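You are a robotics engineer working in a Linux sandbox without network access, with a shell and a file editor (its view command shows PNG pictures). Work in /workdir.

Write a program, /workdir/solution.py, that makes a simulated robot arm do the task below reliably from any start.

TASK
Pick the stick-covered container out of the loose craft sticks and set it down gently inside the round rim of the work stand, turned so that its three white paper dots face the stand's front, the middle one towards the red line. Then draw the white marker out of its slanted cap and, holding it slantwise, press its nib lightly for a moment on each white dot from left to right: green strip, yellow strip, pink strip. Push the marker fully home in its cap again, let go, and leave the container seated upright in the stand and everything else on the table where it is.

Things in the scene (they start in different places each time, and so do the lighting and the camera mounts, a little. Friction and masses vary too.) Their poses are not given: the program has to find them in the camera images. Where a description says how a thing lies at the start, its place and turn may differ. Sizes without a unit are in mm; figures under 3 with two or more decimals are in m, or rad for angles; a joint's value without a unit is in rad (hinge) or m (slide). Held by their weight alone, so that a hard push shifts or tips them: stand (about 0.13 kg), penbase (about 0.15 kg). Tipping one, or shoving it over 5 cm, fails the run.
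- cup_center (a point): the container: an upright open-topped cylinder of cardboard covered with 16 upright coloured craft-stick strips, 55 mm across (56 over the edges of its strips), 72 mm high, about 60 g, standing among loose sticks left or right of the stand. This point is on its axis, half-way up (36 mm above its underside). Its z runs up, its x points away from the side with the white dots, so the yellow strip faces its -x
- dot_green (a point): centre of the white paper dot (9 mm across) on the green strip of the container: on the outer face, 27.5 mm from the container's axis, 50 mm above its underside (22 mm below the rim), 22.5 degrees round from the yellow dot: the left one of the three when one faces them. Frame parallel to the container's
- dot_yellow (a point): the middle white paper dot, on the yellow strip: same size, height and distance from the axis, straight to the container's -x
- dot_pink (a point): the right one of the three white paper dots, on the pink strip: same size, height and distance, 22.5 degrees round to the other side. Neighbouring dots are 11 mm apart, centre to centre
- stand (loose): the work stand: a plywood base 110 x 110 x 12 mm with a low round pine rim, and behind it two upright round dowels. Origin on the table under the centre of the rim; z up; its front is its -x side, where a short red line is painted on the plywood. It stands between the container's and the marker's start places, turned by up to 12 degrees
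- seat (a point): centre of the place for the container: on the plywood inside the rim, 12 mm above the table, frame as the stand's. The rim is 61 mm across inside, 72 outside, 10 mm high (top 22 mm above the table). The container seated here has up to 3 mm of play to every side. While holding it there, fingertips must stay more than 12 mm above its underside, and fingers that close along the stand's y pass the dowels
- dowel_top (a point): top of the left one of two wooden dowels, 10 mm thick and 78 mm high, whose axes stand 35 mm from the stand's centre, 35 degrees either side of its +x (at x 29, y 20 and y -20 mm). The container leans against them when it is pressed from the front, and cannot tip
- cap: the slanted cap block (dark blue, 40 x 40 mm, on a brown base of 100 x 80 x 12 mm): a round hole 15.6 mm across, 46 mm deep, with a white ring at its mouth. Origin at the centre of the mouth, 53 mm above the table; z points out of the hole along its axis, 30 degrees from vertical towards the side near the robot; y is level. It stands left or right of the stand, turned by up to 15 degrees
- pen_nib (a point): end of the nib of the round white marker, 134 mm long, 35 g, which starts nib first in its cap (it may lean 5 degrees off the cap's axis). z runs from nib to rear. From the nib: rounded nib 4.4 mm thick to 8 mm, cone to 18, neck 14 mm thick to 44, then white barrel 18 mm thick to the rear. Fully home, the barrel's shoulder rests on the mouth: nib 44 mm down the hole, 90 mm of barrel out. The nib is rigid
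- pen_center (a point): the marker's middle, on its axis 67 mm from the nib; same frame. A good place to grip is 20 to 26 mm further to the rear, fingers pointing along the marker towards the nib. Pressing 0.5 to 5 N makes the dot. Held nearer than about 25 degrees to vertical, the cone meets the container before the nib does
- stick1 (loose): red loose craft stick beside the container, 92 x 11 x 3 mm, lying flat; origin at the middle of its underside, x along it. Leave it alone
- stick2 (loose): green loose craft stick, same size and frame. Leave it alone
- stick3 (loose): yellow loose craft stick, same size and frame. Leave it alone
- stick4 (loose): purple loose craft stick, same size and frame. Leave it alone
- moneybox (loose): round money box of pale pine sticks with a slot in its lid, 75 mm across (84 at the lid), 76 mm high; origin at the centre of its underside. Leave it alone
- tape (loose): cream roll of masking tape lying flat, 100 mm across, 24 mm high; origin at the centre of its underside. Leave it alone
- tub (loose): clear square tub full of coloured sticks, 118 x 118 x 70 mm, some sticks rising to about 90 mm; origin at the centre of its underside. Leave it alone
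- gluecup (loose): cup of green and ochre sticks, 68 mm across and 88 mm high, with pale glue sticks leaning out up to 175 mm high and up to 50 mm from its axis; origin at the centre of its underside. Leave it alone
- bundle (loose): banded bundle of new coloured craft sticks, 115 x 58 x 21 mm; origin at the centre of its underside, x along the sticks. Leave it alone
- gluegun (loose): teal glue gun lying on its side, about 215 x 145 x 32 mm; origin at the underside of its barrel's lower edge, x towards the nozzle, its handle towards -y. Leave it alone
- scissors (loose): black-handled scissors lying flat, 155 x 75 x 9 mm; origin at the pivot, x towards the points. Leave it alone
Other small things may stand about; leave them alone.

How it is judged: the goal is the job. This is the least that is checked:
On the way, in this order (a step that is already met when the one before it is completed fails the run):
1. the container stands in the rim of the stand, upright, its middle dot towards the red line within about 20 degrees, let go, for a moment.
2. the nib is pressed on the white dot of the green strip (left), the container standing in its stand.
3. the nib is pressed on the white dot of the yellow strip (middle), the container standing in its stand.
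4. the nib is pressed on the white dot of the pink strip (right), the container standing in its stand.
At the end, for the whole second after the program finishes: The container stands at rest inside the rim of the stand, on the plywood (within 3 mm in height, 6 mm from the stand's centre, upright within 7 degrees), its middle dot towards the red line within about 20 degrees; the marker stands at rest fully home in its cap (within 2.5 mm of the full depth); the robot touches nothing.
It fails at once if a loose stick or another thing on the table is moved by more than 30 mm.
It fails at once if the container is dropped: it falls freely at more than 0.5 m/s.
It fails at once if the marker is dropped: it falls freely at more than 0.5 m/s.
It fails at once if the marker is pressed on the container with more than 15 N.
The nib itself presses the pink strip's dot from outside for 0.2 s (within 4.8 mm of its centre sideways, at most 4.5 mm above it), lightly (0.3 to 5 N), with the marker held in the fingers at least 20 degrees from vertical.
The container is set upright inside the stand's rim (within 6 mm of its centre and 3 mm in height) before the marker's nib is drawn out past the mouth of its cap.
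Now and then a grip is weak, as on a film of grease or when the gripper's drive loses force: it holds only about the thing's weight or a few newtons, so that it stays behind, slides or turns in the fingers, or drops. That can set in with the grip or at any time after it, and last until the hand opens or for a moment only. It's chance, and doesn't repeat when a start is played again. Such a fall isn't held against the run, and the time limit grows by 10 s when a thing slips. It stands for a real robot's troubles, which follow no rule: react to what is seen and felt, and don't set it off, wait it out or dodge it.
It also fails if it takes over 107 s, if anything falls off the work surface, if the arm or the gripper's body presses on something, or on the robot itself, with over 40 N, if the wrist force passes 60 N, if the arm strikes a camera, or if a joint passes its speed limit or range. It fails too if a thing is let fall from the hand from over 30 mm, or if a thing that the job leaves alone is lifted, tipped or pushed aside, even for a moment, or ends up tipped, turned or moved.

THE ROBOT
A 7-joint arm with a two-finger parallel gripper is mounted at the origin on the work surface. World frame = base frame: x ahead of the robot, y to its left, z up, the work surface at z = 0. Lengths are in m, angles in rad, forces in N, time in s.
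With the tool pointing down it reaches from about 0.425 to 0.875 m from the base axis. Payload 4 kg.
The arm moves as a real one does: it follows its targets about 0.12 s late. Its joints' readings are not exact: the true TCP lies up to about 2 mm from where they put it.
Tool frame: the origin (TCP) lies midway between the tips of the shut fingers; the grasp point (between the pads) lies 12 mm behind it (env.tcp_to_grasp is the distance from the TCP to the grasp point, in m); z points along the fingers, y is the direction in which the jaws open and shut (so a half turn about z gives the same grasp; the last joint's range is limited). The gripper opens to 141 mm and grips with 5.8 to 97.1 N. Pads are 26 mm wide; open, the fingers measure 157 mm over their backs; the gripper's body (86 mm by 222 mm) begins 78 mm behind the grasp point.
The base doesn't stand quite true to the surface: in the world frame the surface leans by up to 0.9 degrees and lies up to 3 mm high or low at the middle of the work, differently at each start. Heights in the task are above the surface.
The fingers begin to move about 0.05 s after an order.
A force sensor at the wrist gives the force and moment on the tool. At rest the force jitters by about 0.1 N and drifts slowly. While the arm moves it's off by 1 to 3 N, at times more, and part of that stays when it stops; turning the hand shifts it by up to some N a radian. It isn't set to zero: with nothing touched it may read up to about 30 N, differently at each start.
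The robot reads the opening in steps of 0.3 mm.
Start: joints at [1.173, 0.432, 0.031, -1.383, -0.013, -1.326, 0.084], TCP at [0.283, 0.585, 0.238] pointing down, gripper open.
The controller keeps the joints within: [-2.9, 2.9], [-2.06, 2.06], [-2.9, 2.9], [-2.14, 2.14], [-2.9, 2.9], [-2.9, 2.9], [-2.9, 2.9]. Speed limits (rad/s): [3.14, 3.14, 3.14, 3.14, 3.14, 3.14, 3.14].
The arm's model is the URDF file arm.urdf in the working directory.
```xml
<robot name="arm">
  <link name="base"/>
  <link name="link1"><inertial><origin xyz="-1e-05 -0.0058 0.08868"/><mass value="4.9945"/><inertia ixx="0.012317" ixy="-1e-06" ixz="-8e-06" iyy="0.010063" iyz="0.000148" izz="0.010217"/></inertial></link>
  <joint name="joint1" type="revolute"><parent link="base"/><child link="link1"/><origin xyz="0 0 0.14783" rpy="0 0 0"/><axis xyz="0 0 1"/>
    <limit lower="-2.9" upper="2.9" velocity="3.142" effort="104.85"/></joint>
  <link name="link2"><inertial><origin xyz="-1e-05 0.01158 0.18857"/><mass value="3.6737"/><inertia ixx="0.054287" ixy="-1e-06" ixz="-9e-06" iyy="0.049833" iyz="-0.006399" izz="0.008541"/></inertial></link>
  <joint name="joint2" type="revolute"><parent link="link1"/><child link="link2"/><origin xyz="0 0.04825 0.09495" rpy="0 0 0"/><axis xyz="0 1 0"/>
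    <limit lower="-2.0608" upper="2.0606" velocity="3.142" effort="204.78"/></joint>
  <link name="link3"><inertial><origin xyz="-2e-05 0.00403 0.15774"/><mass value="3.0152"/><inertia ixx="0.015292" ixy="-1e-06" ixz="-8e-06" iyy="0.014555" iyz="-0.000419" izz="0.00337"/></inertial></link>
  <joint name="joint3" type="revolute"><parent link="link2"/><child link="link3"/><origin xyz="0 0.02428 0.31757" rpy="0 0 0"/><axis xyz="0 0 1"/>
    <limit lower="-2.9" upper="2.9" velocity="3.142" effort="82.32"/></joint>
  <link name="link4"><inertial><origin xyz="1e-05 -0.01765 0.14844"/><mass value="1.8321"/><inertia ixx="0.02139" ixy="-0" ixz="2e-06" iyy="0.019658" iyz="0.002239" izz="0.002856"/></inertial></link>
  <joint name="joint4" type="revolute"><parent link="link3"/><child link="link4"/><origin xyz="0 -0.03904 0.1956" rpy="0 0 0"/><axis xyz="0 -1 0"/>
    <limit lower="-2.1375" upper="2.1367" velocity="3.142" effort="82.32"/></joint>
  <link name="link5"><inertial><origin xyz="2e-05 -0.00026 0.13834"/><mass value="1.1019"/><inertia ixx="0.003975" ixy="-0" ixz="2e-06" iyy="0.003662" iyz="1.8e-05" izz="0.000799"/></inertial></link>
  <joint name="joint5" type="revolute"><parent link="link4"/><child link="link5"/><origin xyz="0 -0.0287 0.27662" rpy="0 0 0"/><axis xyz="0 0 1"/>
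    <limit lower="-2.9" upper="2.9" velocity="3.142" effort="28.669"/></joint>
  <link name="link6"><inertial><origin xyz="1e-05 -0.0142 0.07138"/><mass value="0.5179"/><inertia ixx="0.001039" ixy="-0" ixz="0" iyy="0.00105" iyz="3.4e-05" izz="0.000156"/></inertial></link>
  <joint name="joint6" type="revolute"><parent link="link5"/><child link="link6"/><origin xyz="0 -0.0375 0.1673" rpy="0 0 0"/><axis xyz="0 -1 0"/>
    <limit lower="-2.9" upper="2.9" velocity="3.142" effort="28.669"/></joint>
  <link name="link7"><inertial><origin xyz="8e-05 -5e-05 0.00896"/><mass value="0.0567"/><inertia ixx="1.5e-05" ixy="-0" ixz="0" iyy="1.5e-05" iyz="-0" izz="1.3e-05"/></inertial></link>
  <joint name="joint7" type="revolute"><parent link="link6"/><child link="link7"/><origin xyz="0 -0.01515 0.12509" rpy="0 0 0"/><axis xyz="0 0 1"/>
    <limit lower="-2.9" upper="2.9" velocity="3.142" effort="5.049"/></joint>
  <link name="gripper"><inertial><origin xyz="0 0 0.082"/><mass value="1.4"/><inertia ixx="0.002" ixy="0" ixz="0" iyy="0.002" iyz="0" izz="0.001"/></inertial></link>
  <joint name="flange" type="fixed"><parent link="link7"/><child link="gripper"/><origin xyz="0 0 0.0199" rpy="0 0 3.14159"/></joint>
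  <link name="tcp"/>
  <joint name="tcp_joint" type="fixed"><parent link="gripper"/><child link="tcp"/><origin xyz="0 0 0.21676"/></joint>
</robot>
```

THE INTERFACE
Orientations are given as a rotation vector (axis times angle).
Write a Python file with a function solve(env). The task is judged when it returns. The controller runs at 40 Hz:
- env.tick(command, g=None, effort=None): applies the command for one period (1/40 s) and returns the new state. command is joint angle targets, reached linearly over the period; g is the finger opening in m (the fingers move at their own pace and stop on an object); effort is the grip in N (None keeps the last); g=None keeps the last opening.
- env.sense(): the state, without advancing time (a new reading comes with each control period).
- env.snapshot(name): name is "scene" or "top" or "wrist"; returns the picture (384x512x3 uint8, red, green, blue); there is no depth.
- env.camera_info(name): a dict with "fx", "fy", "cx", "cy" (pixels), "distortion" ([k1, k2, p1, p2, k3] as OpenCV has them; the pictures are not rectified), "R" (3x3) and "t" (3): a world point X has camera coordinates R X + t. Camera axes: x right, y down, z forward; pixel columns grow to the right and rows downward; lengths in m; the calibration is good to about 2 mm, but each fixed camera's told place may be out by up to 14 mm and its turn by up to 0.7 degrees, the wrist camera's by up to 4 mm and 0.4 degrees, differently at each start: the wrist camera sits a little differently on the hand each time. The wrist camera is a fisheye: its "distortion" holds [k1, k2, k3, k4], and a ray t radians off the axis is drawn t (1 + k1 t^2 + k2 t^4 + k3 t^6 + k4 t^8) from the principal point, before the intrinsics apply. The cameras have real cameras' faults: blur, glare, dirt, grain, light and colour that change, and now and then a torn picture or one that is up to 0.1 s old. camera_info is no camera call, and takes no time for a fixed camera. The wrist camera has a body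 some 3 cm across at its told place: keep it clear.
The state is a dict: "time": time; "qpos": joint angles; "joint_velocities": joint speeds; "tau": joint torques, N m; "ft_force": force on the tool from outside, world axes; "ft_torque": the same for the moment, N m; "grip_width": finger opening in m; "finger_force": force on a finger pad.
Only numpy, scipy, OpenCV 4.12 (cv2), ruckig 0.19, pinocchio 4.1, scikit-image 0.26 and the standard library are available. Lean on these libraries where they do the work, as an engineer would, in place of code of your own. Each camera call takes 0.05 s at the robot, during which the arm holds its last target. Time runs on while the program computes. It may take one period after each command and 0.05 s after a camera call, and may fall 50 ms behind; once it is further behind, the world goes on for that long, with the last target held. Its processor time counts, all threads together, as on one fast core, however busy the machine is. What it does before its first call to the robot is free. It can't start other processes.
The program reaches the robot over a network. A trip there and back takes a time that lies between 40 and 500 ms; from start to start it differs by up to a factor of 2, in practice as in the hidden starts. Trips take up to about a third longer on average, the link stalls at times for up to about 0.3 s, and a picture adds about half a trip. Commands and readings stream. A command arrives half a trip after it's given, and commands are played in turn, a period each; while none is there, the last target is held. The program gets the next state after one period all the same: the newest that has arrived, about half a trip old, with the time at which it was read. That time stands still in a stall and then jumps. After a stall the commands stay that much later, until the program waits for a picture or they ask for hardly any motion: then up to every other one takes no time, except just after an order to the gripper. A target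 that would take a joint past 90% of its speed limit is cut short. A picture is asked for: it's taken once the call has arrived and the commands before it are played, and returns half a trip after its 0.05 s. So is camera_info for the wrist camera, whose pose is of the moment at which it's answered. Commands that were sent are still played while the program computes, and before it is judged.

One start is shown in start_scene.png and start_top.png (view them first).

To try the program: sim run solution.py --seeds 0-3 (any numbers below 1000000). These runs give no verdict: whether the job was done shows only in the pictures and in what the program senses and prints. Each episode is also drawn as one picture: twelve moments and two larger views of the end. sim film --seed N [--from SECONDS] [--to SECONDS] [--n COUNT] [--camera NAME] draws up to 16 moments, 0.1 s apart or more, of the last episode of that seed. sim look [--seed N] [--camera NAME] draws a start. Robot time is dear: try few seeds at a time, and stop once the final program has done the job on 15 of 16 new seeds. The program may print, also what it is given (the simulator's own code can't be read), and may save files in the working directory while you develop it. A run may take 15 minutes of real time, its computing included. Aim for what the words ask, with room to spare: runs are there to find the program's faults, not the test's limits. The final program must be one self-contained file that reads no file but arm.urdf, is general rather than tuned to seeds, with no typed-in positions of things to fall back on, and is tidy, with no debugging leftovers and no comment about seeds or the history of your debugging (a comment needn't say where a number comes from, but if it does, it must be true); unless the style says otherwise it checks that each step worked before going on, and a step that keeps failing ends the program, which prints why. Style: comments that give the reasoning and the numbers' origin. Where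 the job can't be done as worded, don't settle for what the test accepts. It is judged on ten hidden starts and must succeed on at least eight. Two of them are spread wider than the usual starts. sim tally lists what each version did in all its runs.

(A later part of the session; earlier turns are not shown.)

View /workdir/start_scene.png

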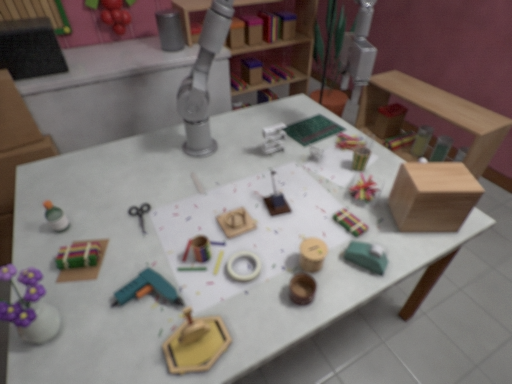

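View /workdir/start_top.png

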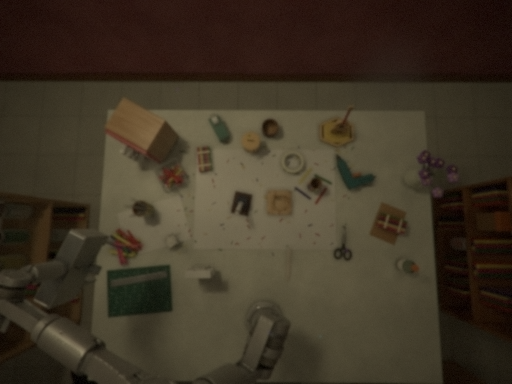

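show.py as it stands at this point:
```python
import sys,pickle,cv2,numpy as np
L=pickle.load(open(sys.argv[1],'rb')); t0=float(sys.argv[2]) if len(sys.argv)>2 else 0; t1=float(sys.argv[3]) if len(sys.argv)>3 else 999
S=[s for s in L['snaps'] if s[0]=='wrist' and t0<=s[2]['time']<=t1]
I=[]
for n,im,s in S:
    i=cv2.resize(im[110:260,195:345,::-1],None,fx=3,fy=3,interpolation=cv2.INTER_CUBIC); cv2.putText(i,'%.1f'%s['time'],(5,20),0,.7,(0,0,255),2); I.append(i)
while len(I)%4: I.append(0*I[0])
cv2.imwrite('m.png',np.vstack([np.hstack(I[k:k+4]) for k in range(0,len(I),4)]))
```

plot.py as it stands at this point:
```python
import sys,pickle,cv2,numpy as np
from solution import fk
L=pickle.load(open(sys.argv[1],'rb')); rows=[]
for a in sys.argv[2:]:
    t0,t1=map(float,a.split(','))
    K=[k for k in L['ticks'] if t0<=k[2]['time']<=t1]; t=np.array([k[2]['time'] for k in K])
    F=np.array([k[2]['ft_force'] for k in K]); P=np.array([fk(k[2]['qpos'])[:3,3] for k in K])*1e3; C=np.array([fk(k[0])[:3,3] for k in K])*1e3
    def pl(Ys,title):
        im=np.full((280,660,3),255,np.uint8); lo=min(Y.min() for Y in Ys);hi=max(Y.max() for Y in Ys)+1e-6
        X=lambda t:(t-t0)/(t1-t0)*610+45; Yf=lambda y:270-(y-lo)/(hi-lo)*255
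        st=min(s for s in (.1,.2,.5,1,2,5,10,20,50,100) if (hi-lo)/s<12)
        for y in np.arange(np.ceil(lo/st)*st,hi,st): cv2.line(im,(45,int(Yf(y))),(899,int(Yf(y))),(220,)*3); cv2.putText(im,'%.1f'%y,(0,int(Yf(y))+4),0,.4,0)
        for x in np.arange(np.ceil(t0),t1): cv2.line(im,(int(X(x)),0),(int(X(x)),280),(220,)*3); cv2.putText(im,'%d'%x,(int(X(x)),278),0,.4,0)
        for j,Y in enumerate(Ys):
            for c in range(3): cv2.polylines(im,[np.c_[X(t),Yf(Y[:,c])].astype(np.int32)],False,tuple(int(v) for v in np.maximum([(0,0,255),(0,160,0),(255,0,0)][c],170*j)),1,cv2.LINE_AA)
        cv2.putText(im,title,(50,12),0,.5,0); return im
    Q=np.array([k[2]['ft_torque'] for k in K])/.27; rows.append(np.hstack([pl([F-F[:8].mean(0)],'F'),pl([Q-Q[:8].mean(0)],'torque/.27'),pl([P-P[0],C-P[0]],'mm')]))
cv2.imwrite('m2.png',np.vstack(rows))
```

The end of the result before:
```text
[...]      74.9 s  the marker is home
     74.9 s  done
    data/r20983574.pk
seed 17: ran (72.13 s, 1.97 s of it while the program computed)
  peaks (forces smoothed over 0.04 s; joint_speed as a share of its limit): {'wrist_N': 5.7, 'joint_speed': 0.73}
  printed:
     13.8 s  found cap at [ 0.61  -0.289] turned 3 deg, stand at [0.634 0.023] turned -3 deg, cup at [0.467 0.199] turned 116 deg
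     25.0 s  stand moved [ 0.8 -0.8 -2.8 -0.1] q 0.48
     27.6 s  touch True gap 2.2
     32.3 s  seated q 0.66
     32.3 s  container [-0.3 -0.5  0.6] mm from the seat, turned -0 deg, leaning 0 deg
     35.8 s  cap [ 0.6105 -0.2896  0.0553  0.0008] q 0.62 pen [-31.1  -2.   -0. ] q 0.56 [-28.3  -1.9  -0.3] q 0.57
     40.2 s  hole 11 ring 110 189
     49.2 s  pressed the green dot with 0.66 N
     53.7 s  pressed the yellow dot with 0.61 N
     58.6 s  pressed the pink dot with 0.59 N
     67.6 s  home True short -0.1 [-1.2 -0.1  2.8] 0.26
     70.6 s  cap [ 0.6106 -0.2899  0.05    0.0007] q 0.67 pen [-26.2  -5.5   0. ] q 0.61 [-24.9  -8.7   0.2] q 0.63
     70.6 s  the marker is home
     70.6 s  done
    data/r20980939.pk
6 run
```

```bash
cd /workdir; python3 -c "
import pickle;print(pickle.load(open('data/r20867523.pk','rb'))['out'][1200:])"; python3 show.py data/r20867523.pk 36 96; python3 plot.py data/r20867523.pk 45.5,52 56,61 87,92;  python3 -c "
import pickle,numpy as np
for f,a,b in (('data/r20867523.pk',39,62),('data/r20860914.pk',18,22),('data/r20239481.pk',17.5,21)):
  K=[k[2] for k in pickle.load(open(f,'rb'))['ticks'] if a<k[2]['time']<b]; print([(round(k['time'],1),round(k['finger_force'],1),round(k['grip_width']*1e3,1)) for k in K[::len(K)//24]])"
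```

View /workdir/m.png

View /workdir/m2.png

```text
] of 6.3
 51.5 s  pen held [-0.5  0.2  1.8  2.2] [-0.   0.2  1.3 86.4] q [0.45 0.67] moves [1.8 5.6]
 52.0 s  pen held [-0.5  0.1  1.8  2. ] [-0.   0.2  1.3 86.1] q [0.44 0.67] moves [1.8 5.6]
 52.0 s  the marker slipped in the fingers at the green dot
 54.8 s  pen held [-0.1  0.  -0.1  0.5] [-0.  -0.  -0.2  6.9] q [0.74 0.73] moves [0.  0.3]
 60.1 s  home True short 1.9 [-1.2  0.3  2.3] 0.16
 63.1 s  cap [ 0.6463 -0.1898 -0.2229  0.0014] q 0.69 pen [-61.1  -1.9   0. ] q 0.64 [-25.  -10.4   4.5] q 0.66
 67.7 s  hole 35 ring 179 215
 70.6 s  pen held [ 0.5  0.3 -2.3 -3. ] [ -0.    0.3  -2.3 -32. ] q [0.64 0.63] moves [2.2 3.4]
 70.6 s  stand [-0.2 -0.2  0.8 -0.1] q 0.53 tops [-1.   1.3] -0.4 fit 0.93
 73.5 s  press 0.61 at [ 2.4 -0.1 -0.1] of 6.0
 74.7 s  pen held [ 0.1  0.2  0.1 -1.4] [ -0.    0.1   0.6 -59.3] q [0.55 0.6 ] moves [0.1 2.6]
 74.7 s  pressed the green dot with 0.61 N
 74.7 s  stand [-0.   1.5  4.8 -0.1] q 0.51 tops [-0.4  1.2] -0.3 fit 0.92
 77.8 s  press 0.62 at [ 3.3 -0.2 -0.1] of 3.0
 78.9 s  pen held [ 0.2  0.1  0.1 -1.9] [ -0.    0.4   0.7 -76.8] q [0.52 0.52] moves [0.1 3.3]
 78.9 s  pressed the yellow dot with 0.62 N
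 78.9 s  stand [ 0.3  0.  -1.9 -0.1] q 0.53 tops [-0.2  1.2] -0.2 fit 0.92
 82.3 s  press 0.67 at [ 3.6 -0.1 -0.2] of 3.0
 83.6 s  pen held [ 0.2  0.1  0.2 -2.5] [ -0.    0.1   0.3 -27.1] q [0.64 0.67] moves [0.2 1.1]
 83.6 s  pressed the pink dot with 0.67 N
 86.7 s  pen held [ 0.3 -0.   0.1 -2.9] [ -0.    0.1   0.3 -24.4] q [0.72 0.74] moves [0.3 1.1]
 91.4 s  home True short 3.8 [-1.  -0.   3.4] -0.26
 94.8 s  cap [ 0.6457 -0.1894 -0.2235  0.0012] q 0.68 pen [-32.2  -8.5   0. ] q 0.66 [-25.  -13.1   1. ] q 0.66
 94.8 s  the marker is home
 94.8 s  done

[(39.0, 14.9, 17.8), (39.9, 39.7, 17.3), (40.8, 39.7, 17.3), (42.0, 39.7, 17.3), (42.9, 39.7, 17.3), (43.7, 26.9, 17.5), (45.0, 26.9, 17.5), (45.9, 26.9, 17.5), (46.8, 26.9, 17.5), (47.7, 26.9, 17.5), (48.5, 26.9, 17.5), (49.4, 26.9, 17.5), (50.3, 26.9, 17.5), (51.2, 26.9, 17.5), (52.9, 26.9, 17.5), (53.8, 26.9, 17.5), (55.0, 26.9, 17.5), (55.9, 26.9, 17.5), (56.8, 26.9, 17.5), (57.6, 26.9, 17.5), (58.5, 26.9, 17.5), (59.4, 26.9, 17.5), (60.3, 26.9, 17.5), (61.1, 0.0, 60.1)]
[(18.4, 0.0, 84.9), (18.5, 0.0, 84.9), (18.7, 0.0, 84.9), (18.8, 0.0, 84.9), (18.9, 0.0, 84.9), (19.0, 0.0, 84.9), (19.2, 0.0, 84.9), (19.3, 0.0, 84.9), (19.4, 0.0, 84.9), (19.6, 0.0, 84.9), (19.7, 0.0, 84.9), (19.8, 0.0, 79.2), (19.9, 0.0, 62.7), (20.0, 20.0, 54.7), (20.5, 1.4, 55.0), (20.6, 1.4, 55.0), (20.7, 1.4, 55.0), (20.9, 1.4, 55.2), (21.0, 1.4, 55.0), (21.3, 0.0, 1.3), (21.5, 0.0, 1.5), (21.6, 0.0, 14.7), (21.7, 0.0, 31.0), (21.9, 0.0, 51.1), (22.0, 0.0, 66.6)]
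[(17.5, 0.0, 84.9), (17.6, 0.0, 84.9), (17.7, 0.0, 84.9), (17.8, 0.0, 84.9), (17.9, 0.0, 84.9), (18.0, 0.0, 84.9), (18.1, 0.0, 84.9), (18.2, 0.0, 84.9), (18.3, 0.0, 84.9), (18.4, 0.0, 84.9), (18.5, 0.0, 84.9), (18.6, 0.0, 78.2), (18.7, 0.0, 67.3), (18.8, 20.0, 54.7), (18.9, 20.0, 54.7), (19.3, 2.6, 55.0), (19.5, 2.6, 55.0), (19.6, 2.6, 55.0), (19.7, 2.6, 55.0), (19.8, 2.6, 55.0), (19.9, 2.6, 55.0), (20.3, 0.0, 0.5), (20.4, 0.0, 0.5), (20.5, 0.0, 2.8), (20.6, 0.0, 15.7), (20.7, 0.0, 24.0), (20.8, 0.0, 40.5), (20.9, 0.0, 59.3)]
```

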